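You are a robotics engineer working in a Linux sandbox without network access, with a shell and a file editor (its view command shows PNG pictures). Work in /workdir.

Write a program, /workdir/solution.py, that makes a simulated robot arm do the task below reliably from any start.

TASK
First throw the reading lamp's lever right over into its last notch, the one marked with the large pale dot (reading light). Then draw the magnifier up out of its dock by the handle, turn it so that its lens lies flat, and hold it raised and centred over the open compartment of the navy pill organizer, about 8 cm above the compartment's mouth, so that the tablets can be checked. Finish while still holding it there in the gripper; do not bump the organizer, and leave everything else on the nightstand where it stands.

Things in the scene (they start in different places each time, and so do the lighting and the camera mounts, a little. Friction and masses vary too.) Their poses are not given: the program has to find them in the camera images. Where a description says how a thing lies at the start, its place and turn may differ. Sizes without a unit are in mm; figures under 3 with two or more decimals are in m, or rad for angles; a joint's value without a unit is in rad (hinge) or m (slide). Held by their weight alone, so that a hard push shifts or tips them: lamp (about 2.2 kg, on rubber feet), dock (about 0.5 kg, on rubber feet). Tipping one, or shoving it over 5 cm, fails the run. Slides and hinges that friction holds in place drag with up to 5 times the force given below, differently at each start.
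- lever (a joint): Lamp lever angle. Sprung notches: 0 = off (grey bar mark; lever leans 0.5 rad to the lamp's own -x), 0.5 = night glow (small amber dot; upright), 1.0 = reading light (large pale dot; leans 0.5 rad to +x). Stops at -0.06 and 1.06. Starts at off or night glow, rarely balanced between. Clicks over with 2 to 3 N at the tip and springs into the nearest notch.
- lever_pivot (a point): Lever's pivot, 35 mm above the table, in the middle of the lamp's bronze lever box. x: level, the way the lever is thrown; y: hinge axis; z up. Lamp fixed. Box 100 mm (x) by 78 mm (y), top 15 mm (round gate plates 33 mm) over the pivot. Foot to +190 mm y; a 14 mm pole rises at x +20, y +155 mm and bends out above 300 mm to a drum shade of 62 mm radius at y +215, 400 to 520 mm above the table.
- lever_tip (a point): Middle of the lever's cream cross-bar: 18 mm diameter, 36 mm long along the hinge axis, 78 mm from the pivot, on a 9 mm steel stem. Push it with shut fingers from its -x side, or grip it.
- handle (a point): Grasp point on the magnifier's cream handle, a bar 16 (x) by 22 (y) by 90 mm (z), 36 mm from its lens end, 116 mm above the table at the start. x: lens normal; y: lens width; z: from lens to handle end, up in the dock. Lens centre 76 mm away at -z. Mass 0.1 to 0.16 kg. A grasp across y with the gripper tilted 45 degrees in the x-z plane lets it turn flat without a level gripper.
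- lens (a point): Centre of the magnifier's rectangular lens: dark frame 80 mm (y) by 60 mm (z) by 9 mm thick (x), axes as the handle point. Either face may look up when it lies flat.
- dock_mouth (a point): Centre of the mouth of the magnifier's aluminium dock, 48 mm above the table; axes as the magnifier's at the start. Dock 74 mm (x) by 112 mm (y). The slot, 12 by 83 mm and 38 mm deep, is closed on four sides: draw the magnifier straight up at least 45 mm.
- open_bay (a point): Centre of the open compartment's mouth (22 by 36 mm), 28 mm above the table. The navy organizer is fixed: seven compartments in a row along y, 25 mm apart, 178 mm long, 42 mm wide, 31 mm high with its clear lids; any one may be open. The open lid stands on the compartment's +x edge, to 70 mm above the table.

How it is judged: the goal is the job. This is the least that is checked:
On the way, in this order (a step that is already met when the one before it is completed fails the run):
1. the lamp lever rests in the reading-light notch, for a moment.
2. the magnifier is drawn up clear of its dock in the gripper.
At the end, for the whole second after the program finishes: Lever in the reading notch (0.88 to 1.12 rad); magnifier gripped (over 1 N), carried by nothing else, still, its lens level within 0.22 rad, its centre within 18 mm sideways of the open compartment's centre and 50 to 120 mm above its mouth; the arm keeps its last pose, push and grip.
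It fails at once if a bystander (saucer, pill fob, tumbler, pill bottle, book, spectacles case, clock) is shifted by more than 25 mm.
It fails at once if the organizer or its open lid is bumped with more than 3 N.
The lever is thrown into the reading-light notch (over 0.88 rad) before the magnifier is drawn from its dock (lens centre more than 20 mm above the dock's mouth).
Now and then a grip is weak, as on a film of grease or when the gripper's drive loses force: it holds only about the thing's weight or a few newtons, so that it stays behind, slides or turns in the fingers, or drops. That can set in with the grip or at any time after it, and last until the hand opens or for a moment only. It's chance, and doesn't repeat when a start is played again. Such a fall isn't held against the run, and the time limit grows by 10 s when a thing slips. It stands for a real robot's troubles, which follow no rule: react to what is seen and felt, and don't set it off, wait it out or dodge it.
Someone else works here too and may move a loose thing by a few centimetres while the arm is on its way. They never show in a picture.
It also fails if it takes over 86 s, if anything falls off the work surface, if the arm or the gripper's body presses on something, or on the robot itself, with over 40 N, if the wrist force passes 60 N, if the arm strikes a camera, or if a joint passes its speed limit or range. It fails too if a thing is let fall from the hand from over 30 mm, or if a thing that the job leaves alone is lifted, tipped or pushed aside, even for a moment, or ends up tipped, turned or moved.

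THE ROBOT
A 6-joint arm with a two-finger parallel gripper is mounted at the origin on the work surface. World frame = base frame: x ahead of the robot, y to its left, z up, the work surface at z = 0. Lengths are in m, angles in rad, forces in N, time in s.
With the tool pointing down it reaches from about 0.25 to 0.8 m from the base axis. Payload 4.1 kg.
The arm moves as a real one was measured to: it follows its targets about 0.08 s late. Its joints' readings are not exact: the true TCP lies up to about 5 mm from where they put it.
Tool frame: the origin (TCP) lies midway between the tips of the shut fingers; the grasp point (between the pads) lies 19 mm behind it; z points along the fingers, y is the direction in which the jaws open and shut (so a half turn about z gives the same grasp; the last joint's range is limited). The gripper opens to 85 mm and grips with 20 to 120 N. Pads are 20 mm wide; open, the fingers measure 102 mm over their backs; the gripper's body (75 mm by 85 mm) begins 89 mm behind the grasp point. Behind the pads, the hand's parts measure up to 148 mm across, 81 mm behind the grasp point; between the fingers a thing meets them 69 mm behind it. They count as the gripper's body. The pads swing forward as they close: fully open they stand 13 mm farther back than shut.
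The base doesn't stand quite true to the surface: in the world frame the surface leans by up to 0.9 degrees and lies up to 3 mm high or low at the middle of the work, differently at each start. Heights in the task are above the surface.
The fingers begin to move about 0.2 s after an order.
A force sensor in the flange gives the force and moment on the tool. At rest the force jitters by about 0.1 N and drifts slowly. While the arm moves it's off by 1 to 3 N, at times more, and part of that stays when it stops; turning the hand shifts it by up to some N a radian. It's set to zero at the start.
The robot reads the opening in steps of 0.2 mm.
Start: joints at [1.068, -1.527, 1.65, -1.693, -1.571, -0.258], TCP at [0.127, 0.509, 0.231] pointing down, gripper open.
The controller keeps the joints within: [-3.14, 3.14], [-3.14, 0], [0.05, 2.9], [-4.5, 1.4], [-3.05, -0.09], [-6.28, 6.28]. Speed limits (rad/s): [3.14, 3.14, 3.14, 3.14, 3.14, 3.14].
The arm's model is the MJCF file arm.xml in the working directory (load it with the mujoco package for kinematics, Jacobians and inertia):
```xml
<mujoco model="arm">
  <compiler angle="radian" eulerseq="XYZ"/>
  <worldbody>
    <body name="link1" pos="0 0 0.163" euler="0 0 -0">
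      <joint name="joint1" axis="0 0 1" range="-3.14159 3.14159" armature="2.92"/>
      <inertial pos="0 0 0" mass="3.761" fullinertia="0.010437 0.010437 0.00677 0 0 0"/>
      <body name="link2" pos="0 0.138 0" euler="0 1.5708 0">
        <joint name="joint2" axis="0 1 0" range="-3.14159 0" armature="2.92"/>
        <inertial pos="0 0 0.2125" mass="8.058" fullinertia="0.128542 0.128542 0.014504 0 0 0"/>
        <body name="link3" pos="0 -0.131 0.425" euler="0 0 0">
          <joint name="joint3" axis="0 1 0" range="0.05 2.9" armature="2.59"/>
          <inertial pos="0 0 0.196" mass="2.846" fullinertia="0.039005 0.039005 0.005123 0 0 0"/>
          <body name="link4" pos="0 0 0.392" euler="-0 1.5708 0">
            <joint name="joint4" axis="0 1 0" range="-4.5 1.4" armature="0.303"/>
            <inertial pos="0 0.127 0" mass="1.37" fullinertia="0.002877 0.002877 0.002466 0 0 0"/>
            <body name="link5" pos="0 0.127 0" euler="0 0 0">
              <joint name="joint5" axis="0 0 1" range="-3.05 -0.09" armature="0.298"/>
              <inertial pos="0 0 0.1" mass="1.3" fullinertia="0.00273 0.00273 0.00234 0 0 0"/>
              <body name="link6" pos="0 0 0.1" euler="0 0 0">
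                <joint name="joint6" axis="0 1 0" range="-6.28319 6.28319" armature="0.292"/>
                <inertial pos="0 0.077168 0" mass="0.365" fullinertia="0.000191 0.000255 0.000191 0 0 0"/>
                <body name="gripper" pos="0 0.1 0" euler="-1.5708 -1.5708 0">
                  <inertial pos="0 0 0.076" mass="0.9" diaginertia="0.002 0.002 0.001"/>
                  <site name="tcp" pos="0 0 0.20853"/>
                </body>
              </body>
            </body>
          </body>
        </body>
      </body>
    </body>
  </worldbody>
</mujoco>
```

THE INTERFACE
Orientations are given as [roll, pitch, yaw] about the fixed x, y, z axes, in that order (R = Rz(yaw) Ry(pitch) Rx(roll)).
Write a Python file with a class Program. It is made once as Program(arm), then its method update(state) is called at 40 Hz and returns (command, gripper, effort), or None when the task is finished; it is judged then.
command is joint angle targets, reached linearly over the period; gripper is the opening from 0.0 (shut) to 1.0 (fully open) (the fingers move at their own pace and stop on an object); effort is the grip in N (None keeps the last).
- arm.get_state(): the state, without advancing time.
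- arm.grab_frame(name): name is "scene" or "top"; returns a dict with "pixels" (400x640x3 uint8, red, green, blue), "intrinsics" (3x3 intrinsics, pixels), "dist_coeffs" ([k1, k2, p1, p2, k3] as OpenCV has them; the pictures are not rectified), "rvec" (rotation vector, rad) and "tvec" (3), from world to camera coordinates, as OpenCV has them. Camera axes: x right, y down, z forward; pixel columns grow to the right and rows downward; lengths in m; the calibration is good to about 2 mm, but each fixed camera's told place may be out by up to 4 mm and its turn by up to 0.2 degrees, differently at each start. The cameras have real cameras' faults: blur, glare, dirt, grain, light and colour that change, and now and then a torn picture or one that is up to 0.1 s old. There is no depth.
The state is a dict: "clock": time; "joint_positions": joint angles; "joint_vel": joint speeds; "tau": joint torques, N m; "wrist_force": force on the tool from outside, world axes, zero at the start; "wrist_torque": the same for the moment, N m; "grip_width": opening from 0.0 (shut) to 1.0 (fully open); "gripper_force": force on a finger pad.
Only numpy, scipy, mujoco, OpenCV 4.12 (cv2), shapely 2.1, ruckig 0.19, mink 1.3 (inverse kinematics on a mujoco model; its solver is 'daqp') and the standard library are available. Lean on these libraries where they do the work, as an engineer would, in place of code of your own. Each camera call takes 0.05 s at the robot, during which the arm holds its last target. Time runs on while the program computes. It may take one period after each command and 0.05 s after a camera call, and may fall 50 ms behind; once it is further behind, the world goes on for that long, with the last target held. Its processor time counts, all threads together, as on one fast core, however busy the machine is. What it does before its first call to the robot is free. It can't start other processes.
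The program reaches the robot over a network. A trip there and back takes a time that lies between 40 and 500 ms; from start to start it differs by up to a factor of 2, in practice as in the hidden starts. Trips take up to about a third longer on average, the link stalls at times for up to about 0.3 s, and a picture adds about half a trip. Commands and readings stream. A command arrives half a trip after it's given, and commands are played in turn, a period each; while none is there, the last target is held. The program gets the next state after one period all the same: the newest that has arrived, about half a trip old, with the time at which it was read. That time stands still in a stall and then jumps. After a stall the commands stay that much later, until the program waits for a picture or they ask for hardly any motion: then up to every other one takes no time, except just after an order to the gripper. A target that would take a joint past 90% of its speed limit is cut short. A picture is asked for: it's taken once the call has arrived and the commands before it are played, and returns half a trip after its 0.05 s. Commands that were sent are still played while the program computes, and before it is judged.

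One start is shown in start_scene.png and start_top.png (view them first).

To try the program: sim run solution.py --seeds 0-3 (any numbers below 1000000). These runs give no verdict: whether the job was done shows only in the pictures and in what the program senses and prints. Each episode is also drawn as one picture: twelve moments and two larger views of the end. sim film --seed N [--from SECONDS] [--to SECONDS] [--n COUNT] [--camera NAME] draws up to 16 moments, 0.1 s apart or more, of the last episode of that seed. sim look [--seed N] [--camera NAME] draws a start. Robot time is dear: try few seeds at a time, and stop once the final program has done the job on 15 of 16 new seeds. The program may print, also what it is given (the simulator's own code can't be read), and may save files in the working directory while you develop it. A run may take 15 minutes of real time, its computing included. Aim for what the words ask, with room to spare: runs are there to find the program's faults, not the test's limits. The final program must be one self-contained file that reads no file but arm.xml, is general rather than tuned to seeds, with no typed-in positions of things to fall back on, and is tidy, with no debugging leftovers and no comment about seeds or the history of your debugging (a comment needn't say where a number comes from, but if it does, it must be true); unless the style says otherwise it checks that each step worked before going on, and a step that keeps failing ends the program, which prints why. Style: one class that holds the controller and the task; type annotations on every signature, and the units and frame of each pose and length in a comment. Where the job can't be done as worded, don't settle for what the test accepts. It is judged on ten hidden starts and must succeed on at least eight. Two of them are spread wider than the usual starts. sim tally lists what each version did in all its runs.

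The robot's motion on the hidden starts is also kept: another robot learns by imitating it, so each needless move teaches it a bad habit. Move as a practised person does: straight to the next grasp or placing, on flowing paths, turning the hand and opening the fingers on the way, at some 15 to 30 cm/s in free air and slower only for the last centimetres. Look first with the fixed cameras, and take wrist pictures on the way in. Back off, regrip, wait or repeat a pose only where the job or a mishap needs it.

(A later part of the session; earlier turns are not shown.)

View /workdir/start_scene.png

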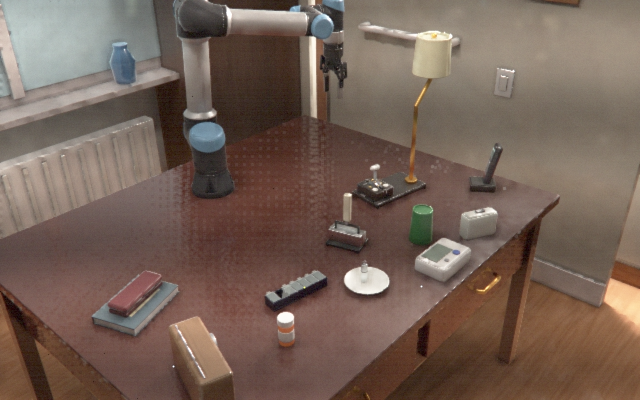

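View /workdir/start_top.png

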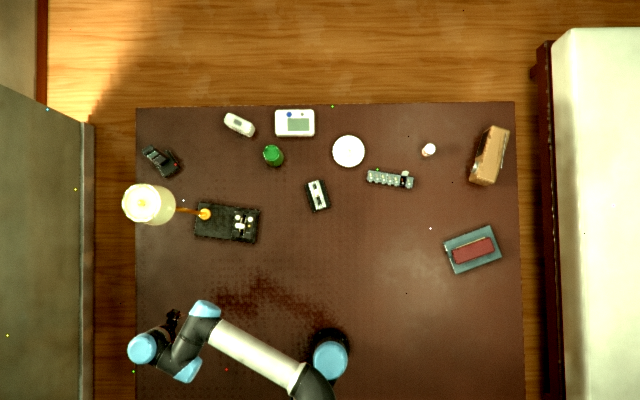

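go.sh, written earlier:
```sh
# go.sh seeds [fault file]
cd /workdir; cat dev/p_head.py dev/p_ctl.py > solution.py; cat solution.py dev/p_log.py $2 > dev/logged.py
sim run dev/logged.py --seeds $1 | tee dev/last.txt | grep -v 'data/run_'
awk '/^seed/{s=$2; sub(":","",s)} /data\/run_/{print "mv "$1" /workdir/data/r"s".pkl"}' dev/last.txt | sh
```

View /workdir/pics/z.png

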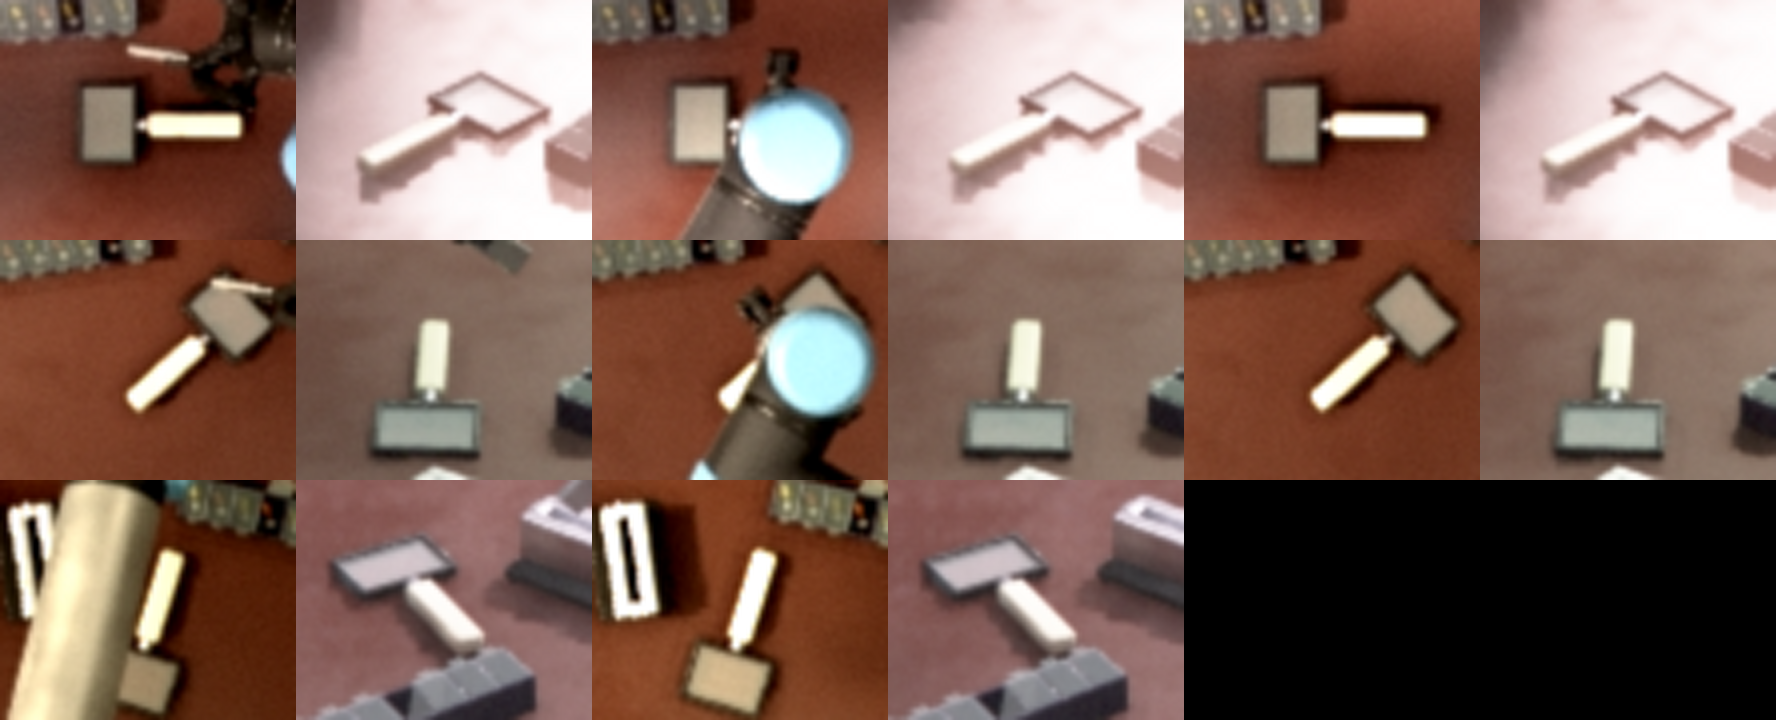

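```bash
cd /workdir/dev; python - <<'E'
from ed import F
c=F('p_ctl.py')
c.span("    def see_loose","    # ------------------------------------------------------------ the lever",'''    def see_docked(self, views: list[View]) -> bool:
        """Place the dock afresh, and tell whether the magnifier stands in it."""
        _, dock, _ = locate(views, FULL_DOCK, [self.dock], 1.0, 0.4, 1e-4)
        score = likeness(views[1:], placed(HANDLE, standing(dock) @ pose(HANDLE_HEIGHT * UP)))
        self.debug(f"docked {score:.2f} {dock.round(3)}")
        if score > 0.33:
            self.dock, self.fallen = dock, None
        return score > 0.33

    def see_fallen(self, views: list[View], near: Array, sure: float) -> bool:
        """Look for the magnifier lying near a point (m, world frame); True if its likeness passes `sure`."""
        flat, before = pose(0.008 * UP, (0, np.pi / 2, 0)), list(self.first_views.values())

        def lying(params: Array) -> Array:  # params: the handle point's place, then roll and pitch (rad)
            return standing(params) @ pose(rotvec=(params[4], params[5], 0)) @ flat

        def shape(params: Array) -> list[Patch]:
            return placed(MAGNIFIER, lying(params))

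        def novelty(seen: list[View], params: Array) -> float:  # what was there from the start is something else
            return likeness(seen, shape(params)) - 0.5 * max(0.0, likeness(before[:len(seen)], shape(params)))

        def refined(guess: Array, tilting: float) -> tuple[float, Array]:
            steps, spread = (0.002, 0.002, 0.002, 0.03, tilting, tilting), (0.05, 0.05, 0.002 + tilting / 4, 1, 0.2, 0.2)
            params, corrected = fit(views, shape, guess, steps, spread, 0.6)
            return novelty(corrected, params), params

        places = search(views[0], placed(MAGNIFIER, flat), 0.01, near[:2] + [[-0.32], [0.32]], FULL_TURN, 8)
        guesses = sorted((np.r_[place[:2], self.dock[2], place[3], 0, 0] for place in places),
                         key=lambda guess: -novelty(views[:1], guess))
        score, params = max((refined(guess, 0.0) for guess in guesses[:3]), key=lambda result: result[0])
        self.debug(f"flat {score:.2f} {params.round(3)}")
        cylinders = self.obstacles(["handle"])
        outline = (np.vstack([RIM, [(0, 0, z, 1) for z in (-0.02, 0.015, 0.05)]]) @ lying(params).T)[:, None, :2]
        propped = (np.linalg.norm(outline - cylinders[:, :2], axis=2) < cylinders[:, 2])[:, cylinders[:, 3] == 0].any()
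        if propped or score < 0.4:
            tilted = [guess + (0, 0, z, 0, roll, pitch) for guess in guesses[:2] for z in np.arange(0, 0.055, 0.009)
                      for roll in (-0.45, 0, 0.45) for pitch in np.arange(-0.6, 0.61, 0.2)]
            tilted.sort(key=lambda guess: -likeness(views, shape(guess), 1.0))
            other = max((refined(guess, 0.04) for guess in tilted[:4]), key=lambda result: result[0])
            self.debug(f"propped {propped} {other[0]:.2f} {other[1].round(3)}")
            if other[0] > score + (0.03 if propped else 0.25):
                score, params = other
        if score < sure or visible_share(views[0], shape(params)) < 0.6:
            return False
        self.fallen = lying(params)
        return True

''')
c.rep("if not self.see_loose(views, near, 0.45 if attempt < 2 else 0.33):","if not (self.see_docked(views) or self.see_fallen(views, near, 0.45 if attempt < 2 else 0.3)):")
c.rep('''        for _ in range(TRIES):
            route = yield from self.grasp()''','''        for attempt in range(TRIES):
            if attempt:
                yield from self.find_again()
            route = yield from self.grasp()''')
c.rep('''                    yield from self.lay_down(seated)
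            yield from self.find_again()
''','''                    yield from self.lay_down(seated)
''')
c.rep('''            expected = self.forward(self.state["joint_positions"]) @ self.held
''','''            if not self.holding():
                break
            expected = self.forward(self.state["joint_positions"]) @ self.held
''')
c.save()
h=F('p_head.py'); h.rep("def normal_equations",'''def visible_share(view: View, patches: list[Patch]) -> float:
    """The share of the patches' pixels that the arm leaves clear."""
    polygons = outlines(view, patches)
    first, last = window_round(view, polygons)
    cover = render_nominal(polygons, first, last)[..., 3]
    return float((cover * view["clear"][first[1]:last[1], first[0]:last[0]]).sum() / (cover.sum() + 1e-6))


def normal_equations'''); h.save()
E
cat p_head.py p_ctl.py > sol.py; cat > t7.py <<'E'
from common import *
import sys,time
from sol import *
P=Program(None)
for s in sys.argv[1:]:
    d=pickle.load(open(f'/workdir/data/r{s}.pkl','rb')); f=lambda sh:[dict(v,image=v['image'].astype(np.float32)) for v in sh['views']]
    P.state=d['shots'][0]['state']; P.look=lambda **k:f(d['shots'][0]); P.survey()
    for sh in [h for h in d['shots'] if h['held'] is None and len(h['views'])==2 and h['state']['clock']>10]:
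        t=time.time(); print(s,P.see_docked(f(sh)) or P.see_fallen(f(sh),sh['tcp'][:3,3],.45),round(time.time()-t,2))
E
OMP_NUM_THREADS=1 python t7.py 14 21 22 23 24 | grep -v 'lever\|margin'
```

```text
  0.5 s      docked 0.49 [ 0.562 -0.147  0.    -1.143]
14 True 0.08
  0.5 s      docked -0.14 [ 0.493 -0.13   0.001 -1.201]
  0.5 s      flat 0.73 [ 0.392 -0.059  0.001 -0.529  0.     0.   ]
21 True 0.58
  0.5 s      docked -0.15 [ 0.493 -0.13   0.001 -1.189]
  0.5 s      flat 0.75 [ 0.391 -0.06   0.001 -0.533  0.     0.   ]
21 True 0.49
  0.4 s      docked -0.06 [ 0.434 -0.284  0.001  1.401]
  0.4 s      flat 0.49 [ 0.433 -0.103  0.001 -1.594  0.     0.   ]
22 True 0.4
  0.4 s      docked -0.04 [ 0.434 -0.284  0.001  1.408]
  0.4 s      flat 0.36 [ 0.429 -0.103 -0.    -1.648  0.     0.   ]
  0.4 s      propped False 0.55 [ 0.428 -0.104  0.01  -1.638 -0.009 -0.18 ]
22 False 2.29
  0.4 s      docked -0.06 [ 0.434 -0.284  0.001  1.4  ]
  0.4 s      flat 0.50 [ 0.432 -0.103  0.001 -1.607  0.     0.   ]
22 True 0.59
  0.4 s      docked -0.03 [ 0.434 -0.284  0.001  1.409]
  0.4 s      flat 0.35 [ 0.43  -0.103  0.    -1.643  0.     0.   ]
  0.4 s      propped False 0.54 [ 0.429 -0.104  0.01  -1.632 -0.006 -0.176]
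22 False 2.06
  0.4 s      docked -0.05 [ 0.434 -0.284  0.001  1.4  ]
  0.4 s      flat 0.49 [ 0.432 -0.103  0.001 -1.608  0.     0.   ]
22 True 0.69
  0.4 s      docked -0.05 [ 0.434 -0.284  0.001  1.414]
  0.4 s      flat 0.15 [ 0.197  0.065  0.001 -0.628  0.     0.   ]
  0.4 s      propped False 0.21 [ 0.198  0.062  0.007 -0.678  0.468  0.234]
22 False 2.06
  0.4 s      docked -0.05 [ 0.434 -0.284  0.001  1.404]
  0.4 s      flat 0.50 [ 0.432 -0.103  0.    -1.608  0.     0.   ]
22 True 0.52
  0.5 s      docked -0.03 [ 0.628 -0.199  0.001 -1.354]
  0.5 s      flat 0.85 [ 0.445 -0.069  0.001  2.306  0.     0.   ]
23 True 0.48
  0.5 s      docked -0.04 [ 0.628 -0.199  0.001 -1.348]
  0.5 s      flat 0.11 [ 0.649  0.122  0.001 -2.966  0.     0.   ]
  0.5 s      propped True 0.14 [ 0.646  0.121  0.027 -2.913 -0.635  0.013]
23 False 2.11
  0.5 s      docked -0.04 [ 0.628 -0.199  0.001 -1.348]
  0.5 s      flat 0.85 [ 0.445 -0.069  0.001  2.307  0.     0.   ]
23 True 0.59
  0.6 s      docked 0.04 [ 0.483 -0.059 -0.003 -1.391]
  0.6 s      flat 0.20 [ 0.473 -0.195 -0.002  2.678  0.     0.   ]
  0.6 s      propped True 0.37 [ 0.484 -0.043  0.025 -0.139  0.031 -0.293]
24 False 1.91
  0.6 s      docked 0.12 [ 0.484 -0.059 -0.003 -1.408]
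  0.6 s      flat 0.78 [ 0.444 -0.178 -0.004 -0.258  0.     0.   ]
24 True 0.49
```

```bash
cd /workdir/dev; python - <<'E'
from ed import F
c=F('p_ctl.py')
c.span("    def follow(self","    def see_in_hand",'''    def relocate(self, name: str, views: list[View], patches: list[Patch], guesses: list[Array]) -> Array:
        """The place of a loose thing that was at the first of the guessed places, or near it."""
        place = guesses[0]
        views = [{**view, "intrinsics": earlier["intrinsics"]} for view, earlier in zip(views, self.last_seen[name])]
        area, yaws = place[:2] + [[-0.3], [0.3]], place[3] + np.radians(np.arange(-30, 31, 10))
        found = [guess + (0, 0, place[2], 0) for guess in search(views[0], patches, 0.04, area, yaws, 3)
                 if np.linalg.norm(guess[:2] - place[:2]) < 0.1]
        score, seen, views = locate(views, patches, guesses + found, 0.45, 0.5, 1e-4)
        self.debug(f"{score:.2f} {seen.round(4)}")
        if score < 0.22:
            self.note(f"the {name} is hard to see; taking it to be where it was")
            return place
        self.last_seen[name] = views
        return seen

    def follow(self, name: str, scene: View, patches: list[Patch], place: Array) -> Array:
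        """The place of a loose thing, found afresh with both cameras if the scene view shows it moved."""
        match, offset = displacement(self.last_seen[name][1], scene, on_table(patches)(place), place[2] + 0.04)
        self.debug(f"follow {name} {match:.2f} {offset.round(4)}")
        if match > 0.45 and np.linalg.norm(offset) < 0.002:
            return place
        seen = self.relocate(name, self.look(["top"]) + [scene], patches, [place, place + (*offset, 0, 0)])
        self.note(f"the {name} has moved by {millimetres(seen[:2] - place[:2])}")
        return seen

''')
c.span("        _, dock, _ = locate(views, FULL_DOCK, [self.dock]","    def see_fallen",'''        self.dock = self.relocate("dock", views, FULL_DOCK, [self.dock])
        docked = likeness(views[1:], placed(HANDLE, standing(self.dock) @ pose(HANDLE_HEIGHT * UP))) > 0.33
        if docked:
            self.fallen = None
        return docked

''')
c.rep("        self.fallen = pose(spot)\n","")
c.rep("(0.02, 0.215, 0.065, 0.39, 0.53)","(0.02, 0.215, 0.08, 0.39, 0.53)")
c.rep('''            legs = [(pose(max(error''','''            if turn > 0.12 and self.route_cost([goal], HANDLE_WIDTH, self.obstacles(), None, 0) > COLLISION_COST:
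                return False
            legs = [(pose(max(error''')
c.rep("20 * (tightest < 0)","COLLISION_COST * (tightest < 0)")
c.save()
h=F('p_head.py'); h.rep("TRIES = 4","COLLISION_COST = 20.0  # rad of joint travel that a route through a thing counts as\nTRIES = 4"); h.save()
E
cat > stress.py <<'E'
from common import *
import sys
from sol import *
class Fake(Program):
    def debug(s,t): pass
    def note(s,t): s.last=t
    def survey(s): pass
    def look(s,*a,**k): return [None]
    def follow(s,n,v,p,pl): return pl
    def read_lever(s,v,a): return 1,1.0
    def felt_click(s): return True
    def see_in_hand(s,glance=False): return 0.0
V=[make_view(load(1)[n][:1]) for n in CAMERAS]
rng=np.random.default_rng(int(sys.argv[1])); U=rng.uniform; out=[]
for it in range(60):
    while 1:
        lamp=np.array([U(.33,.7),U(.18,.5),0,U(-.6,.6)]); dock=np.array([U(.35,.72),U(-.42,.2),0,np.pi/2+U(-.65,.65)]); org=np.array([U(.36,.72),U(-.42,.2),0,U(-.55,.55)]); tum=np.array([U(.72,.78),U(.12,.23),0,0])
        D=lambda a,b:np.linalg.norm(a[:2]-b[:2])
        if D(lamp,dock)>.17 and D(dock,org)>.19 and D(lamp,org)>.19 and D(tum,dock)>.12 and D(tum,org)>.14 and D(tum,lamp)>.125 and np.hypot(*lamp[:2])<.8 and np.hypot(*dock[:2])<.78 and np.hypot(*org[:2])<.78: break
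    P=Fake(None); P.lamp,P.dock,P.organizer,P.tumbler=lamp,dock,org,tum; P.bay=.025*rng.integers(-3,4); P.lever=rng.choice([0,.5]); P.first_views=dict(zip(CAMERAS,V))
    q=np.array([1.068,-1.527,1.65,-1.693,-1.571,-0.258]); w=.085; n=0; gmin=(1,0); vmax=0; Q=[q]
    while 1:
        c=P.update(dict(clock=n*.025,joint_positions=q,wrist_force=np.zeros(3),wrist_torque=np.zeros(3),grip_width=w/.085,gripper_force=80*(w==.018)))
        if c is None: break
        vmax=max(vmax,np.abs(c[0]-q).max()*40); q=c[0]; Q.append(q); n+=1
        w=max(w+np.clip(c[1]*.085-w,-.0035,.0035),.018 if P.held is not None else 0)
        if n%3==0:
            near=D(P.tcp[:3,3],dock)<.07
            g=P.clearance(P.spheres(q,w),P.tcp,P.obstacles(['lever']*int(D(P.tcp[:3,3],lamp)<.09)+['handle','dock']*int(near)))
            gmin=min(gmin,(round(g,3),round(n*.025,1)))
    acc=np.abs(np.diff(Q,2,axis=0)).max()*1600
    out.append((gmin[0],vmax,n*.025,acc))
    if P.last!='done' or gmin[0]<.012 or vmax>2.3: print(P.last,gmin,round(vmax,2),n*.025,lamp[[0,1,3]].round(2),dock[[0,1,3]].round(2),org[[0,1,3]].round(2),P.bay,tum[:2].round(2))
print(np.percentile(out,[0,10,50,90,100],axis=0))
E
cat p_head.py p_ctl.py > sol.py; for i in 1 2 3; do OMP_NUM_THREADS=1 python stress.py $i > st$i.txt 2>&1 & done; wait; cat st?.txt
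```

```text
done (np.float64(0.005), 0.1) 1.31 10.425 [0.33 0.25 0.31] [ 0.41 -0.3   1.29] [ 0.58  0.1  -0.31] 0.07500000000000001 [0.76 0.18]
[[ 0.005   0.9431  9.05    2.9575]
 [ 0.012   1.06    9.3475  3.3697]
 [ 0.015   1.3069 10.2     3.9016]
 [ 0.034   1.5864 10.9425  5.0355]
 [ 0.034   2.271  11.875   6.6594]]
[[ 0.012   0.9453  9.15    2.539 ]
 [ 0.012   1.1056  9.52    3.2524]
 [ 0.0175  1.3546 10.075   3.9512]
 [ 0.033   1.7864 10.8875  5.3881]
 [ 0.034   2.1028 12.05    6.7288]]
[[ 0.012   0.8652  9.2     2.4728]
 [ 0.012   1.1265  9.605   3.1916]
 [ 0.029   1.3579 10.275   3.938 ]
 [ 0.033   1.5908 10.78    5.3847]
 [ 0.034   1.8408 11.425   7.3072]]
```

```bash
cd /workdir; cat > dev/x2.py <<'E'

_Q = Program
class Program(_Q):
    k=0
    def glide(self, legs, stop=None, arch=0.0):
        if arch and not self.k:
            self.k=1; legs=[legs[0],(self.pushing(-0.018),FLICK,SHUT)]; arch=0.003
        return super().glide(legs,stop,arch)
    def survey(self):
        super().survey()
        self.dock=self.dock+(0.022,-0.02,0,0.1); v=self.last_seen['dock']; self.last_seen['dock']=[v[0],dict(v[1],image=np.roll(v[1]['image'],4,0))]
E
F='costs\|real grip'
sh dev/go.sh 1 dev/x2.py | grep -v "$F"
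(cat dev/x_slip.py; echo "AT=2.2; DUR=0.6; W=21.95") > dev/x1.py;  sh dev/go.sh 25-26 dev/x1.py | grep -v "$F"
(cat dev/x_slip.py; echo "AT=1.2; DUR=99; W=21.9") > dev/x1.py;  sh dev/go.sh 27 dev/x1.py | grep -v "$F"
```

```text
seed 1: ran (23.26 s, 1.41 s of it while the program computed)
  peaks (forces smoothed over 0.04 s; joint_speed as a share of its limit): {'wrist_N': 6.33, 'joint_speed': 0.44}
  printed:
      0.6 s      margins [1.53 2.02 1.22 4.5 ] [-0.0002 -0.     -0.0007  0.0046]
      0.6 s      lever [ 0.72  0.18 -0.09]
      0.6 s  lamp at (559, 394) mm with its lever at 0.0 rad, dock at (579, -245) mm, open compartment at (469, -105) mm
      3.6 s      follow lamp 1.00 [ 0. -0.]
      8.2 s      lever [-0.09  0.82  0.34]
      8.2 s      follow lamp 0.96 [ 0. -0.]
      8.2 s      lever [-0.09  0.82  0.34]
      8.2 s      felt False
      8.2 s  the lever has not gone over
     11.3 s      follow lamp 0.96 [ 0. -0.]
     15.8 s      lever [0.23 0.18 0.71]
     15.8 s      felt True
     15.8 s  the lever is in the reading notch
     15.8 s      follow dock 1.00 [-0.0127  0.0127]
     16.1 s      0.71 [ 0.5804 -0.2471 -0.0017  1.4177]
     16.1 s  the dock has moved by (-20, 18) mm
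      3.4]
     20.2 s      in hand 0.68 [-0.006  0.     0.005  0.006]
     21.8 s      in hand 0.76 [-0.002  0.003 -0.004  0.031]
     21.8 s  the lens is level within 0.03 rad and (-2, 5, -5) mm from its place
     21.8 s  done
seed 1 drawn, picture: /workdir/pics/film_53_1.png
1 run
seed 25: ran (26.26 s, 1.02 s of it while the program computed)
  peaks (forces smoothed over 0.04 s; joint_speed as a share of its limit): {'wrist_N': 16.73, 'joint_speed': 0.46}
  printed:
      0.7 s      margins [1.74 2.03 1.33 3.77] [ 0.0002  0.0023 -0.0003  0.0028]
      0.7 s      lever [ 0.74  0.14 -0.03]
      0.7 s  lamp at (456, 365) mm with its lever at 0.0 rad, dock at (570, 89) mm, open compartment at (556, -157) mm
      3.0 s      follow lamp 1.00 [ 0. -0.]
      6.1 s      lever [0.14 0.   0.  ]
      6.1 s      follow lamp 0.68 [ 0. -0.]
      6.1 s      lever [0.14 0.   0.  ]
      6.1 s      felt True
      6.1 s  the lever is in the reading notch
      6.1 s      follow dock 0.96 [ 0. -0.]
      9.9 s      in hand 0.68 [-0.005  0.001  0.008  0.004]
     10.9 s  the magnifier is not held as it should be
     12.9 s      0.57 [ 0.5699  0.0882 -0.0022  1.2405]
     12.9 s      flat 0.75 [ 0.389 -0.133 -0.002  1.706  0.     0.   ]
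     12.9 s  the magnifier lies at (389, -133, 6) mm
     14.6 s      still there 0.96 [ 0. -0.]
     23.3 s      in hand 0.68 [-0.    -0.001  0.004 -0.016]
     24.8 s      in hand 0.76 [-0.    -0.    -0.     0.001]
     24.8 s  the lens is level within 0.00 rad and (0, 0, 0) mm from its place
     24.8 s  done
seed 26: ran (41.68 s, 2.33 s of it while the program computed)
  peaks (forces smoothed over 0.04 s; joint_speed as a share of its limit): {'wrist_N': 10.38, 'joint_speed': 0.46}
  printed:
      0.5 s      margins [1.78 2.08 1.51 5.37] [-0.0001  0.0001 -0.0002  0.0009]
      0.5 s      lever [0.   0.08 0.47]
      0.5 s  lamp at (513, 346) mm with its lever at 0.5 rad, dock at (455, -144) mm, open compartment at (504, 3) mm
      3.3 s      follow lamp 0.99 [ 0. -0.]
      6.9 s      lever [0.04 0.05 0.59]
      6.9 s      felt True
      6.9 s  the lever is in the reading notch
      6.9 s      follow dock 0.98 [ 0. -0.]
     10.8 s      in hand 0.70 [ 0.006  0.     0.002 -0.049]
     11.7 s  the magnifier is not held as it should be
     13.7 s      0.50 [ 4.5500e-01 -1.4290e-01 -1.0000e-03 -1.5199e+00]
     13.7 s      flat 0.75 [ 4.380e-01 -5.800e-02 -1.000e-03 -1.112e+00  0.000e+00  0.000e+00]
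     13.7 s  the magnifier lies at (438, -58, 7) mm
     15.5 s      still there 1.00 [ 0. -0.]
     23.2 s  the magnifier has slipped or caught on something
     25.2 s      0.56 [ 4.5490e-01 -1.4300e-01 -1.0000e-03 -1.5172e+00]
     25.2 s      flat 0.25 [ 4.140e-01  2.600e-02 -1.000e-03 -2.806e+00  0.000e+00  0.000e+00]
     25.2 s      propped True 0.29 [ 0.416  0.027 -0.    -2.792  0.004  0.194]
     27.6 s      0.56 [ 4.5480e-01 -1.4300e-01 -1.0000e-03 -1.5163e+00]
     27.6 s      flat 0.76 [ 4.360e-01 -5.900e-02 -1.000e-03 -1.113e+00  0.000e+00  0.000e+00]
     27.6 s  the magnifier lies at (436, -59, 7) mm
     29.3 s      still there 1.00 [ 0. -0.]
     38.7 s      in hand 0.70 [-0.005  0.     0.003 -0.071]
     40.2 s      in hand 0.73 [-0.004 -0.001  0.001 -0.065]
     40.2 s  the lens is level within 0.06 rad and (-1, 0, 0) mm from its place
     40.2 s  done
seed 25 drawn, picture: /workdir/pics/film_55_25.png
seed 26 drawn, picture: /workdir/pics/film_55_26.png
2 run
seed 27: ran (40.48 s, 3.52 s of it while the program computed)
  peaks (forces smoothed over 0.04 s; joint_speed as a share of its limit): {'wrist_N': 8.42, 'joint_speed': 0.45}; upsets: ['lamp was moved 32 mm at 2.9 s']
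  printed:
      0.5 s      margins [1.82 1.14 1.24 4.6 ] [ 0.0006 -0.0011  0.0005 -0.0046]
      0.5 s      lever [0.16 0.19 0.61]
      0.5 s  lamp at (613, 251) mm with its lever at 0.5 rad, dock at (480, -215) mm, open compartment at (592, -117) mm
      3.9 s      follow lamp 0.77 [-0.0254  0.0187]
      4.2 s      0.38 [ 0.5851  0.2703  0.0033 -0.244 ]
      4.2 s  the lamp has moved by (-28, 19) mm
      8.0 s      lever [0.26 0.08 0.54]
      8.0 s      felt True
      8.0 s  the lever is in the reading notch
      8.0 s      follow dock 0.99 [ 0. -0.]
     11.9 s      in hand 0.09 [-0.006 -0.    -0.005  0.   ]
     12.2 s      in hand 0.08 [-0.006 -0.    -0.005  0.   ]
     12.2 s      in hand, searched 0.16 [-0.000e+00  1.000e-03  1.300e-02  1.002e+00]
     13.9 s      in hand 0.06 [-0.006  0.    -0.005  0.031]
     13.9 s      in hand, searched 0.07 [ 0.     0.001 -0.041  0.723]
     13.9 s  the magnifier is not held as it should be
     13.9 s  laying the magnifier down at (250, -275) mm to grip it afresh
     17.1 s      in hand -0.01 [ 0.006 -0.     0.005  0.005]
     17.1 s      in hand, searched 0.06 [-0.01   0.     0.013  0.346]
     18.9 s      in hand -0.01 [ 0.006 -0.     0.007  0.006]
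     18.9 s      in hand, searched 0.08 [-0.009  0.     0.012  0.357]
     26.1 s      0.54 [ 4.8380e-01 -2.1500e-01  3.0000e-04  1.3879e+00]
     26.1 s      flat 0.73 [ 0.444 -0.121  0.    -3.144  0.     0.   ]
     26.1 s  the magnifier lies at (444, -121, 8) mm
     28.4 s      still there 0.99 [ 0. -0.]
     37.5 s      in hand 0.72 [ 0.002  0.001  0.003 -0.019]
     39.0 s      in hand 0.70 [-0.001  0.002 -0.     0.013]
     39.0 s  the lens is level within 0.01 rad and (2, -1, 2) mm from its place
     39.0 s  done
seed 27 drawn, picture: /workdir/pics/film_56_27.png
1 run
```

```bash
cd /workdir/dev; python lg.py 26 19.5 23.6 5; python plot.py 25 26 27
```

View /workdir/pics/plot.png

```text
19.59 52.0 0.0 [-0.1  0.5  0.1] [ 0.433 -0.047  0.004] 0.052
19.71 52.0 0.0 [-0.5  0.1  0.1] [ 0.433 -0.047  0.004] 0.052
19.84 52.0 0.0 [ 0.   0.1 -0. ] [ 0.433 -0.047  0.004] 0.052
19.97 52.0 0.0 [0.2 0.3 0.1] [ 0.433 -0.047  0.003] 0.052
20.08 52.0 0.0 [0.2 0.3 0.1] [ 0.433 -0.047  0.003] 0.052
20.21 52.0 0.0 [0.1 0.2 0.6] [ 0.433 -0.047  0.003] 0.052
20.34 52.0 0.0 [-0.   0.3 -0.1] [ 0.433 -0.047  0.003] 0.052
20.47 52.0 0.0 [ 0.1  0.4 -0.2] [ 0.433 -0.047  0.002] 0.052
20.59 52.0 0.0 [ 0.2  0.7 -0. ] [ 0.433 -0.047  0.002] 0.052
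20.71 52.0 0.0 [ 0.2  0.3 -0.2] [ 0.433 -0.047  0.002] 0.052
20.83 52.0 0.0 [0.3 0.5 0. ] [ 0.433 -0.047  0.002] 0.052
20.97 52.0 0.0 [0.3 0.3 0.1] [ 0.433 -0.047  0.001] 0.052
21.08 52.0 0.0 [ 0.1  0.4 -0.1] [ 0.433 -0.047  0.001] 0.052
21.21 52.0 0.0 [0.2 0.7 0. ] [ 0.433 -0.047  0.001] 0.052
21.33 52.0 0.0 [-0.1  0.7 -0. ] [ 0.433 -0.047  0.001] 0.052
21.47 52.0 0.0 [-0.1  0.4  0.1] [ 0.433 -0.047  0.   ] 0.052
21.59 52.0 0.0 [-0.2  0.3  0. ] [ 0.433 -0.047  0.   ] 0.052
21.71 52.0 0.0 [ 0.1  0.4 -0. ] [ 0.433 -0.047  0.002] 0.052
21.84 52.0 0.0 [ 0.4  0.6 -0.3] [ 0.433 -0.047  0.005] 0.052
21.96 52.0 0.0 [0.2 0.1 0. ] [ 0.433 -0.047  0.006] 0.0
22.15 52.0 0.0 [ 0.2 -0.1 -0.3] [ 0.433 -0.047  0.006] 0.0
22.27 52.0 0.0 [ 0.4  0.  -0.3] [ 0.433 -0.047  0.006] 0.0
22.39 38.6 0.0 [ 0.  -0.  -0.2] [ 0.433 -0.047  0.006] 0.0
22.52 20.1 23.1 [-1.8  0.8  8.3] [ 0.433 -0.047  0.006] 0.0
22.64 16.2 81.1 [-0.5  1.1  8.3] [ 0.433 -0.047  0.007] 0.0
22.77 16.2 80.8 [0.9 0.3 4.5] [ 0.433 -0.047  0.018] 0.0
22.9 21.9 1.5 [-0.3  0.1 -1.9] [ 0.433 -0.047  0.035] 0.0
23.02 21.5 2.3 [ 0.3  0.9 -1.3] [ 0.433 -0.047  0.058] 0.0
23.15 0.2 0.0 [-0.1  1.  -1.3] [ 0.433 -0.047  0.074] 0.0
23.27 0.0 0.0 [ 0.   0.2 -0.5] [ 0.433 -0.047  0.074] 0.052
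23.39 0.0 0.0 [0.5 0.5 0.2] [ 0.433 -0.047  0.074] 0.052
23.52 0.0 0.0 [-0.   0.  -0.6] [ 0.433 -0.047  0.074] 0.052
```

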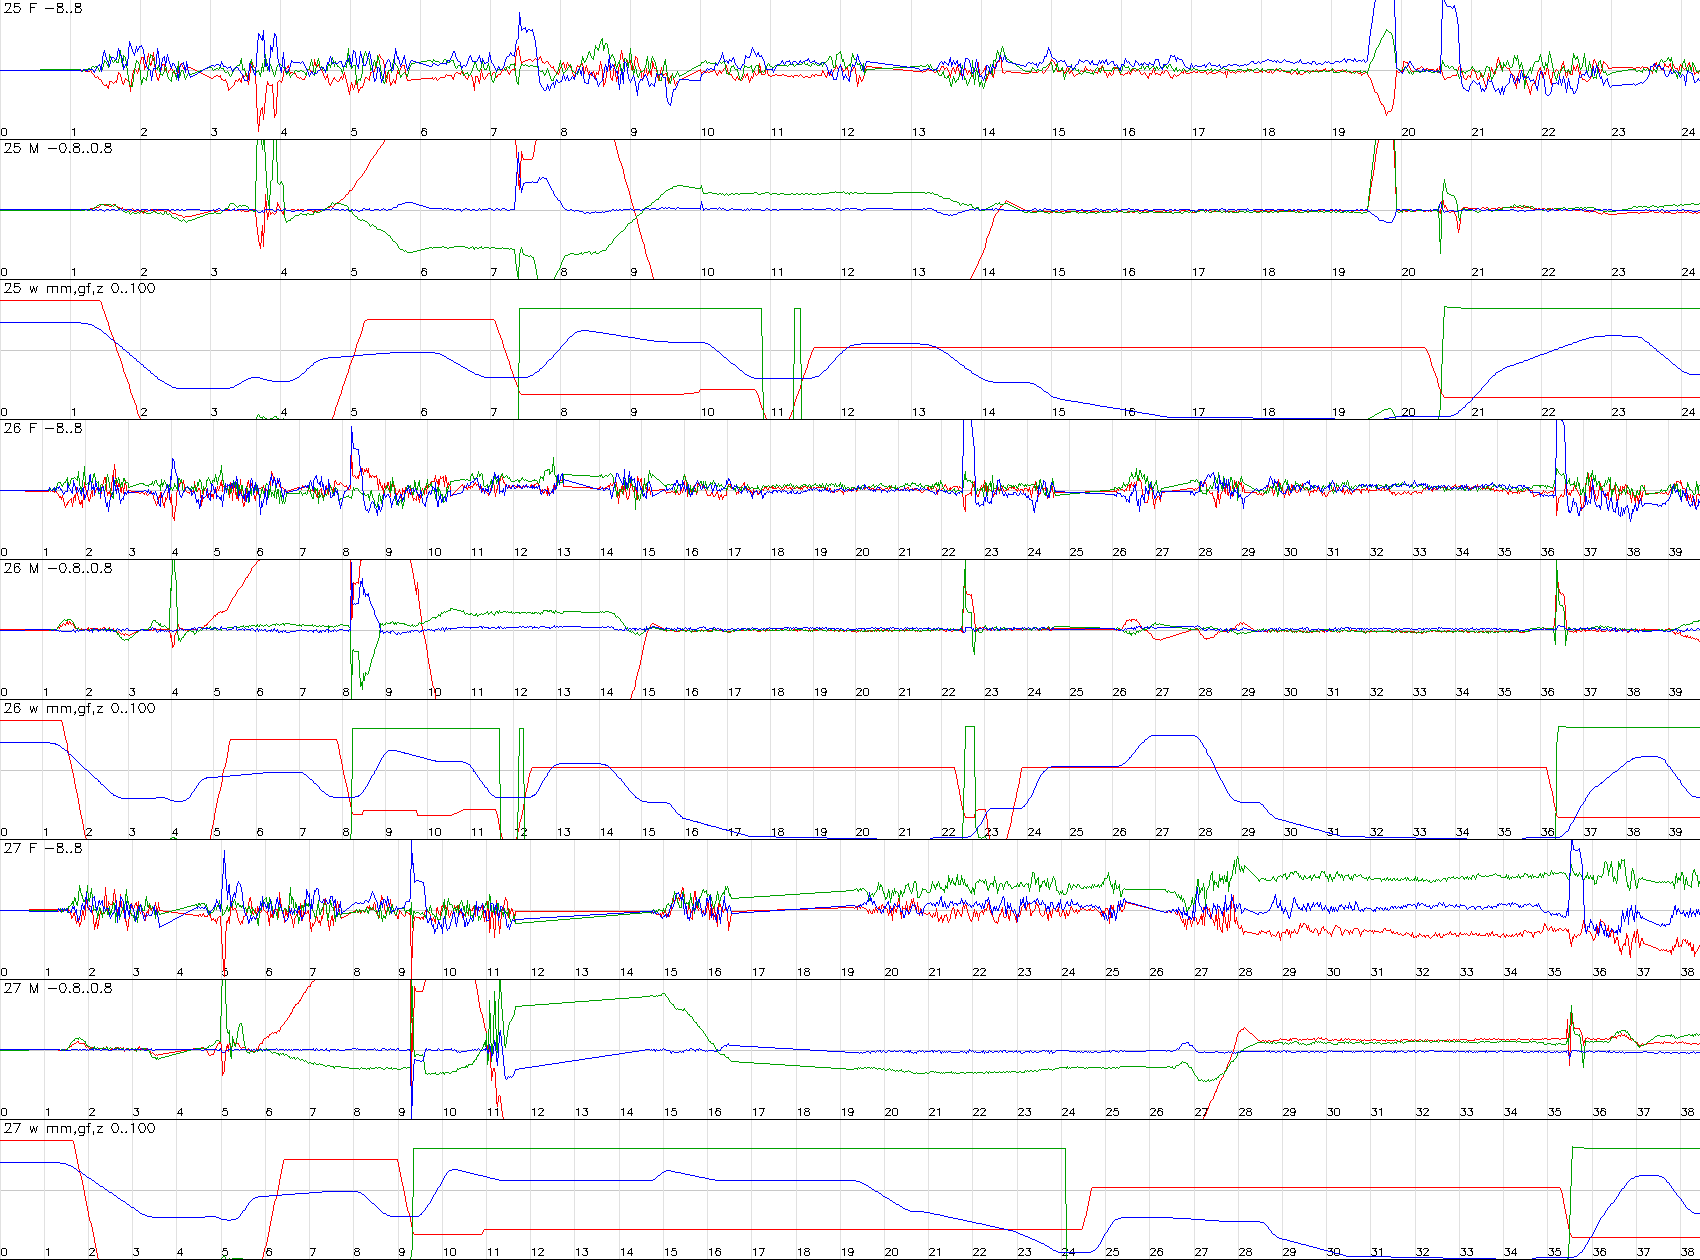

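```bash
cd /workdir/dev; cp p_ctl.py p_ctl_debug.py; python - <<'E'
import re
from ed import F
c=F('p_ctl.py')
c.s=c.s[:c.s.index("\n    def debug")]
c.s=''.join(l for l in c.s.splitlines(True) if 'self.debug(' not in l)
c.save()
E
cat p_head.py p_ctl.py > ../solution.py; awk 'length>120{print FILENAME":"FNR": "length}' p_head.py p_ctl.py; wc -l ../solution.py; cat p_ctl.py | sed -n '1,330p'
```

```bash
cd /workdir/dev; sed -n '331,$p' p_ctl.py
```

```bash
cd /workdir/dev; cat p_head.py
```

```text
p_head.py:145: 122
p_head.py:262: 127
p_ctl.py:134: 121
p_ctl.py:344: 125
p_ctl.py:387: 133
p_ctl.py:431: 121
1154 ../solution.py


# ---------------------------------------------------------------- controller and task

class Program:
    """Runs the task as a generator that yields one command per period."""

    def __init__(self, arm: Any) -> None:
        cv2.setNumThreads(1)
        self.arm = arm
        model = mujoco.MjModel.from_xml_path("arm.xml")
        self.chain = mink.Configuration(model)
        self.reach_task = mink.FrameTask("tcp", "site", position_cost=1.0, orientation_cost=0.3)
        self.limits = [mink.ConfigurationLimit(model, min_distance_from_limits=0.04)]
        counts = [row[4] for row in ARM_SPHERES]
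        self.sphere_bodies = np.repeat([model.body(row[0]).id for row in ARM_SPHERES], counts)
        self.sphere_centres = np.vstack([np.linspace(row[1], row[2], row[4]) for row in ARM_SPHERES])  # m, body frames
        self.sphere_radii = np.repeat([row[3] for row in ARM_SPHERES], counts)  # m
        self.sphere_spreads = np.repeat([(0, row[5], 0) for row in ARM_SPHERES], counts, axis=0)
        self.sphere_pairs = np.nonzero(self.sphere_bodies[:, None] - self.sphere_bodies >= 3)  # that could collide

        self.state: dict[str, Any] = {}
        self.history: deque[dict[str, Any]] = deque(maxlen=400)  # the latest states
        self.joints = np.zeros(6)  # rad, last commanded
        self.tcp = np.eye(4)  # last commanded TCP pose, world frame
        self.opening = MAX_OPENING  # m, last commanded
        self.effort = GRIP  # N, last commanded
        self.first_views: dict[str, View] = {}  # from the start, with corrected calibration
        self.last_seen: dict[str, list[View]] = {}  # the corrected views in which a loose thing was last placed
        self.lamp, self.dock, self.organizer = np.zeros((3, 4))  # places: x, y, z (m), yaw (rad), world frame
        self.tumbler = np.zeros(4)  # place, as above
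        self.lever = 0.0  # rad
        self.bay = 0.0  # m, the open compartment's y in the organizer's frame
        self.fallen: Array | None = None  # the magnifier's pose (world frame) when it lies outside its dock
        self.aim = np.eye(4)  # the chosen grasp: a TCP pose in the magnifier's frame
        self.held: Array | None = None  # the magnifier's pose in the TCP frame while it is carried
        self.steps = self.run()

    def update(self, state: dict[str, Any]) -> Command | None:
        """The next command, or None once the task is done or given up."""
        self.state = state
        self.history.append(state)
        try:
            return next(self.steps, None)
        except RuntimeError as reason:
            self.note(f"giving up: {reason}")
            return None

    def note(self, text: str) -> None:
        """Print a line of progress."""
        print(f"{self.state['clock']:5.1f} s  {text}")

    # ------------------------------------------------------------ kinematics

    def forward(self, joints: Array) -> Array:
        """TCP pose (world frame) at the joint angles (rad)."""
        self.chain.update(np.asarray(joints, float))
        return self.chain.get_transform_frame_to_world("tcp", "site").as_matrix()

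    def inverse(self, tcp: Array, near: Array) -> Array | None:
        """Joint angles (rad) close to `near` for a TCP pose (world frame), or None if out of reach."""
        self.chain.update(near)
        self.reach_task.set_target(mink.SE3.from_matrix(tcp))
        for _ in range(8):
            change = mink.solve_ik(self.chain, [self.reach_task], 1.0, "daqp", damping=1e-6, limits=self.limits)
            self.chain.integrate_inplace(change, 1.0)
            if np.abs(change).max() < 0.01:
                reached = np.abs(self.reach_task.compute_error(self.chain)).max() < 1e-3
                return self.chain.q.copy() if reached else None
        return None

    def reach(self, tcp: Array) -> Array | None:
        """Joint angles (rad) for a far TCP pose (world frame) as a straight move gets there, or None."""
        joints = self.joints
        for share in np.linspace(0.1, 1, 10):
            joints = self.inverse(between(self.tcp, tcp, share), joints)
            if joints is None:
                break
        return joints

    def spheres(self, joints: Array, opening: float) -> Array:
        """Centres (m, world frame) of the arm's spheres at the joint angles (rad) and opening (m)."""
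        self.chain.update(np.asarray(joints, float))
        turns = self.chain.data.xmat[self.sphere_bodies].reshape(-1, 3, 3)
        local = self.sphere_centres + opening * self.sphere_spreads
        return self.chain.data.xpos[self.sphere_bodies] + np.einsum("nij,nj->ni", turns, local)

    def silhouette(self, view: View, centres: Array) -> tuple[Array, Array]:
        """Pixel centres and radii of the arm's spheres, from their centres (m, world frame)."""
        distances = np.linalg.norm(centres - view["eye"], axis=1)
        return project(view, centres), 1 + self.sphere_radii * view["intrinsics"][0, 0] / distances

    # ------------------------------------------------------------ planning

    def obstacles(self, without: Sequence[str] = ()) -> Array:
        """Upright cylinders round the things: x, y, radius, bottom, top (m, world frame)."""
        things = {
            "lamp": (self.lamp, [(0.02, 0.215, 0.08, 0.39, 0.53), (0.02, 0.185, 0.035, 0.3, 0.4),
                                 (0.02, 0.155, 0.012, 0, 0.34), (0, 0, 0.06, 0, 0.055), (0, 0.12, 0.09, 0, 0.03)]),
            "lever": (self.lamp, [(LEVER_LENGTH * np.sin(self.lever - 0.5), 0, 0.02, 0, 0.122)]),
            "dock": (self.dock, [(0, y, 0.03, 0, 0.048) for y in (-0.035, 0, 0.035)]),
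            "organizer": (self.organizer, [(0, y, 0.026, 0, 0.031) for y in np.linspace(-0.07, 0.07, 5)]
                          + [(0.022, self.bay, 0.013, 0, 0.07)]),
            "tumbler": (self.tumbler, [(0, 0, 0.036, 0, 0.11)]),
        }
        if self.fallen is None and self.held is None:
            things["handle"] = (self.dock, [(0, 0, 0.014, 0, 0.17), (0, 0, 0.04, 0, 0.07)])
        return np.array([(*(standing(place) @ (x, y, 0, 1))[:2], *size)
                         for name, (place, parts) in things.items() if name not in without
                         for x, y, *size in parts])

    def clearance(self, centres: Array, tcp: Array, cylinders: Array) -> float:
        """Least gap (m) of the arm's spheres and its load to the things, the base and the arm itself."""
        outer, inner = self.sphere_pairs
        radii = self.sphere_radii
        own = np.linalg.norm(centres[outer] - centres[inner], axis=1) - radii[outer] - radii[inner]
        base = np.linalg.norm(centres[outer] - centres[outer, 2:].clip(0, 0.2) * UP, axis=1) - radii[outer] - 0.08
        if self.held is not None:
            centres = np.vstack([centres, (RIM @ (tcp @ self.held).T)[:, :3]])
            radii = np.r_[radii, np.full(len(RIM), 0.005)]
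            if tcp[2, 3] > CARRY_HEIGHT - 0.025:  # leave room for it to swing down in the fingers
                centres, radii = np.vstack([centres, tcp[:3, 3] - 0.06 * UP]), np.r_[radii, 0.035]
        aside = np.linalg.norm(centres[:, None, :2] - cylinders[:, :2], axis=2) - cylinders[:, 2]
        above = np.maximum(centres[:, 2:] - cylinders[:, 4], cylinders[:, 3] - centres[:, 2:])
        things = np.hypot(np.maximum(aside, 0), np.maximum(above, 0)) - radii[:, None]
        return min(things.min(), own.min(), base.min())

    def route_cost(self, route: list[Array], opening: float, cylinders: Array, watched: Array | None,
                   hiding: float) -> float:
        """Joint travel (rad) along TCP poses (world frame), plus penalties for passing close to things,
        for nearing a singularity, and for hiding the `watched` points (m, world frame) at the end."""
        joints, previous, cost, tightest = self.joints, self.tcp, 0.0, np.inf
        for goal in route:
            distance, angle = np.linalg.norm(goal[:3, 3] - previous[:3, 3]), np.linalg.norm(turn_between(previous, goal))
            count = int(max(distance / 0.06, angle / 0.35)) + 1
            for number in range(count):
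                tcp = between(previous, goal, (number + 1) / count)
                following = self.inverse(tcp, joints)
                if following is None:
                    return np.inf
                cost += np.linalg.norm((following - joints) * (1.5, 1.5, 1.2, 0.8, 0.8, 0.6))
                cost += 3 * np.maximum(0.5 - np.abs([np.sin(following[4]), following[2]]), 0).sum()
                joints = following
                centres = self.spheres(joints, opening)
                gap = self.clearance(centres, tcp, cylinders)
                cost += 10 * max(0.0, 0.025 - gap)
                tightest = min(tightest, gap)
            previous = goal
        if watched is not None:
            for view in self.first_views.values():
                pixels, radii = self.silhouette(view, centres)
                gaps = np.linalg.norm(project(view, watched)[:, None] - pixels, axis=2) - radii
                cost += hiding * np.mean(gaps.min(1) < 2)
        return cost + 60 * max(0.0, 0.025 - tightest) + COLLISION_COST * (tightest < 0)

    def best_route(self, routes: list[list[Array]], opening: float, watched: Array | None = None,
                   hiding: float = 1.5, without: Sequence[str] = ()) -> list[Array]:
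        """The cheapest of several lists of TCP poses (world frame), ignoring the things named."""
        cylinders = self.obstacles(without)
        costs = [self.route_cost(route, opening, cylinders, watched, hiding) for route in routes]
        if not np.isfinite(min(costs, default=np.inf)):
            raise RuntimeError("the goal is out of the arm's reach")
        return routes[int(np.argmin(costs))]

    @staticmethod
    def ways(start: Array, goal: Array) -> list[list[Array]]:
        """Routes between TCP poses (world frame): straight, or bent upwards or towards the base."""
        middle = between(start, goal, 0.5)
        inward = -np.r_[middle[:2, 3], 0] / np.linalg.norm(middle[:2, 3])
        bends = (0.06 * UP, 0.06 * inward, 0.12 * inward, 0.05 * inward + 0.12 * UP)  # m
        return [[goal]] + [[pose(bend) @ middle, goal] for bend in bends]

    def nearer_grip(self, tcp: Array) -> Array:
        """The TCP pose (world frame) or its half turn about tool z, whichever is less to turn to."""
        return min((tcp, tcp @ pose(rotvec=np.pi * UP)), key=lambda each: np.linalg.norm(turn_between(self.tcp, each)))

    def free_spot(self) -> Array:
        """A point (m, world frame) on the table near the hand, with room round it for the magnifier."""
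        brightness = features(table_map(self.first_views["top"], 0.0, WORK_AREA))[0]
        detail = np.abs(cv2.GaussianBlur(brightness, (0, 0), 1.5) - cv2.GaussianBlur(brightness, (0, 0), 5))
        room = CELL * cv2.distanceTransform((detail < 0.8).astype(np.uint8), cv2.DIST_L2, 5)
        points = WORK_AREA[0] + CELL * np.indices(room.shape)[::-1].reshape(2, -1).T
        room = room.ravel()
        for x, y, radius, _, _ in self.obstacles():
            room = np.minimum(room, np.linalg.norm(points - (x, y), axis=1) - radius)
        merit = (np.minimum(room, 0.16) - 0.12 * np.linalg.norm(points - self.tcp[:2, 3], axis=1)
                 - np.maximum(np.abs(np.linalg.norm(points, axis=1) - 0.5) - 0.13, 0) * 5)
        return np.r_[points[np.argmax(merit)], self.organizer[2]]

    # ------------------------------------------------------------ motion

    def command(self) -> Command:
        """The command that holds the last targets."""
        return self.joints.copy(), self.opening / MAX_OPENING, self.effort

    def moved(self, offset: Vector) -> Array:
        """The commanded TCP pose shifted by `offset` (m, world frame)."""
        return pose(offset) @ self.tcp

    def glide(self, legs: list[Leg], stop: Callable[[], bool] | None = None, arch: float = 0.0) -> Steps:
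        """Move along straight legs with blended corners, the last one arched upwards by `arch` m.

        Returns False if `stop` ended the move early.
        """
        plan, previous, end, braking = [], self.tcp, 0.0, 0.0
        for goal, speed, opening in legs:
            turn, shift = turn_between(previous, goal), goal[:3, 3] - previous[:3, 3]
            length = max(np.linalg.norm(shift), TURN_RADIUS * np.linalg.norm(turn), 1e-5)
            request, profile = ruckig.InputParameter(1), ruckig.Trajectory(1)
            request.target_position, request.max_velocity = [length], [speed]
            request.max_acceleration, request.max_jerk = [0.8], [5.0]
            ruckig.Ruckig(1).calculate(request, profile)
            ramp = sum(profile.profiles[0][0].t[:3])
            begin = end - min(ramp, braking)
            plan.append((begin, profile, length, shift, turn, opening))
            previous, end, braking = goal, begin + profile.duration, ramp

        start, clock, rate, stopping = self.tcp, 0.0, 1.0, False
        while clock < end and rate > 0:
            stopping = stopping or (stop is not None and stop())
            rate -= 0.25 * stopping
            clock += PERIOD * rate
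            tcp = start.copy()
            for begin, profile, length, shift, turn, opening in plan:
                share = profile.at_time(np.clip(clock - begin, 0, profile.duration))[0][0] / length
                tcp[:3, :3] = pose(rotvec=share * turn)[:3, :3] @ tcp[:3, :3]
                tcp[:3, 3] += share * shift
                if clock > begin and not stopping:
                    self.opening = opening
            tcp[2, 3] += 4 * arch * share * (1 - share)
            joints = self.inverse(tcp, self.joints)
            if joints is None:
                raise RuntimeError("the path leaves the arm's reach")
            self.joints, self.tcp = joints, tcp
            yield self.command()
        return not stopping

    def travel(self, route: list[Array], first_opening: float, opening: float) -> Steps:
        """Move through free air along TCP poses (world frame); after a bump, go on higher up.

        The fingers stand at `first_opening` (m) on the first leg and at `opening` (m) after it.
        """
        legs = [(route[0], FAST, first_opening)] + [(each, FAST, opening) for each in route[1:]]
        if (yield from self.glide(legs, self.bump_guard(1.5 * BUMP))):
            return
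        self.note("bumped into something; backing off")
        earlier = self.forward(self.history[max(0, len(self.history) - 12)]["joint_positions"])
        yield from self.glide([(pose(0.03 * UP) @ earlier, NEAR, self.opening)])
        legs = [(pose(0.06 * UP) @ route[-1], NEAR, opening), (route[-1], SLOW, opening)]
        if not (yield from self.glide(legs, self.bump_guard(1.5 * BUMP))):
            raise RuntimeError("something is in the arm's way")

    def wait_for(self, done: Callable[[], bool], timeout: float) -> Steps:
        """Hold still until `done` or for `timeout` s; return whether it is done."""
        for _ in range(round(timeout / PERIOD)):
            if done():
                return True
            yield self.command()
        return done()

    def release(self, opening: float) -> Steps:
        """Open the fingers to `opening` (m) and wait until they have let go."""
        self.opening, self.effort, self.held = opening, GRIP, None
        yield from self.wait_for(lambda: self.width() > HANDLE_WIDTH + 0.012, 1.5)

    # ------------------------------------------------------------ feeling

    def width(self) -> float:
        """Opening of the fingers (m)."""
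        return float(self.state["grip_width"]) * MAX_OPENING

    def holding(self) -> bool:
        """Whether the fingers have shut on the handle; under load they flex and read less than its width."""
        return 0.006 < self.width() < HANDLE_WIDTH + 0.006

    def firm(self) -> bool:
        """Whether the handle is held with a good part of the force that was asked for."""
        return self.holding() and self.state["gripper_force"] > WEAK_GRIP

    def grip_failed(self) -> bool:
        """Whether the handle is gone, or the grip has been weak for more than a moment."""
        recent = [state for state in self.history if state["clock"] > self.state["clock"] - 0.5]
        return not self.holding() or all(state["gripper_force"] < WEAK_GRIP for state in recent + [self.state])

    def bump_guard(self, limit: float = BUMP, drift: float = 10.0) -> Callable[[], bool]:
        """A test for the wrist force changing by over `limit` N, beyond a sensor drift of `drift` N/s."""
        usual = np.array(self.state["wrist_force"], float)

        def bumped() -> bool:
            change = self.state["wrist_force"] - usual
            size = np.linalg.norm(change)
            usual[:] += change * min(1.0, drift * PERIOD / (size + 1e-9))
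            return bool(size > limit)
        return bumped

    # ------------------------------------------------------------ looking

    def look(self, cameras: Sequence[str] = CAMERAS, frames: int = 1) -> list[View]:
        """Views from the cameras named, with the pixels that the arm hides masked."""
        views = [make_view([self.arm.grab_frame(name) for _ in range(frames)]) for name in cameras]
        self.state = self.arm.get_state()
        centres = self.spheres(self.state["joint_positions"], self.width())
        for name, view in zip(cameras, views):
            view["intrinsics"] = self.first_views.get(name, view)["intrinsics"]
            for pixel, radius in zip(*self.silhouette(view, centres)):
                cv2.circle(view["clear"], pixel.round().astype(int), round(radius), 0, -1)
        return views

    def survey(self) -> None:
        """Find the lamp and its lever's notch, the dock, the open compartment and the tumbler."""
        for attempt in range(TRIES):
            views = self.look(frames=1 + attempt)
            top, count = views[0], 5 + 2 * attempt
            guesses = search(top, FULL_DOCK, 0.05, WORK_AREA, HALF_TURN, count)
            dock_score, self.dock, views = locate(views, FULL_DOCK, guesses, 0.5, 1.2, 0.003)

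            guesses = search(top, LAMP, 0.035, WORK_AREA, FULL_TURN, count)
            if attempt:  # glare may hide the lamp from above
                guesses += search(views[1], LEVER_BOX, 0.05, WORK_AREA, FULL_TURN, 3)
            lamp_score, self.lamp, lamp_views = locate(views, LAMP, guesses, 0.38, 0.5, 0.003)

            guesses = search(top, ORGANIZER, 0.03, WORK_AREA, HALF_TURN, count)
            _, row, row_views = locate(views, ORGANIZER, guesses, 0.6, 0.5, 0.003)
            *_, (runner_up, _), (bay_score, self.bay) = sorted(
                (likeness(row_views, on_table(organizer_with(bay))(row)), bay) for bay in BAY_PITCH * np.arange(-3, 4))
            self.organizer = locate(views, organizer_with(self.bay), [row], 0.6, 0.5, 0.003)[1]

            margins = np.array([dock_score, lamp_score, bay_score, bay_score - runner_up]) / (0.44, 0.3, 0.55, 0.05)
            if margins.min() > 1 - 0.1 * attempt:
                break
```

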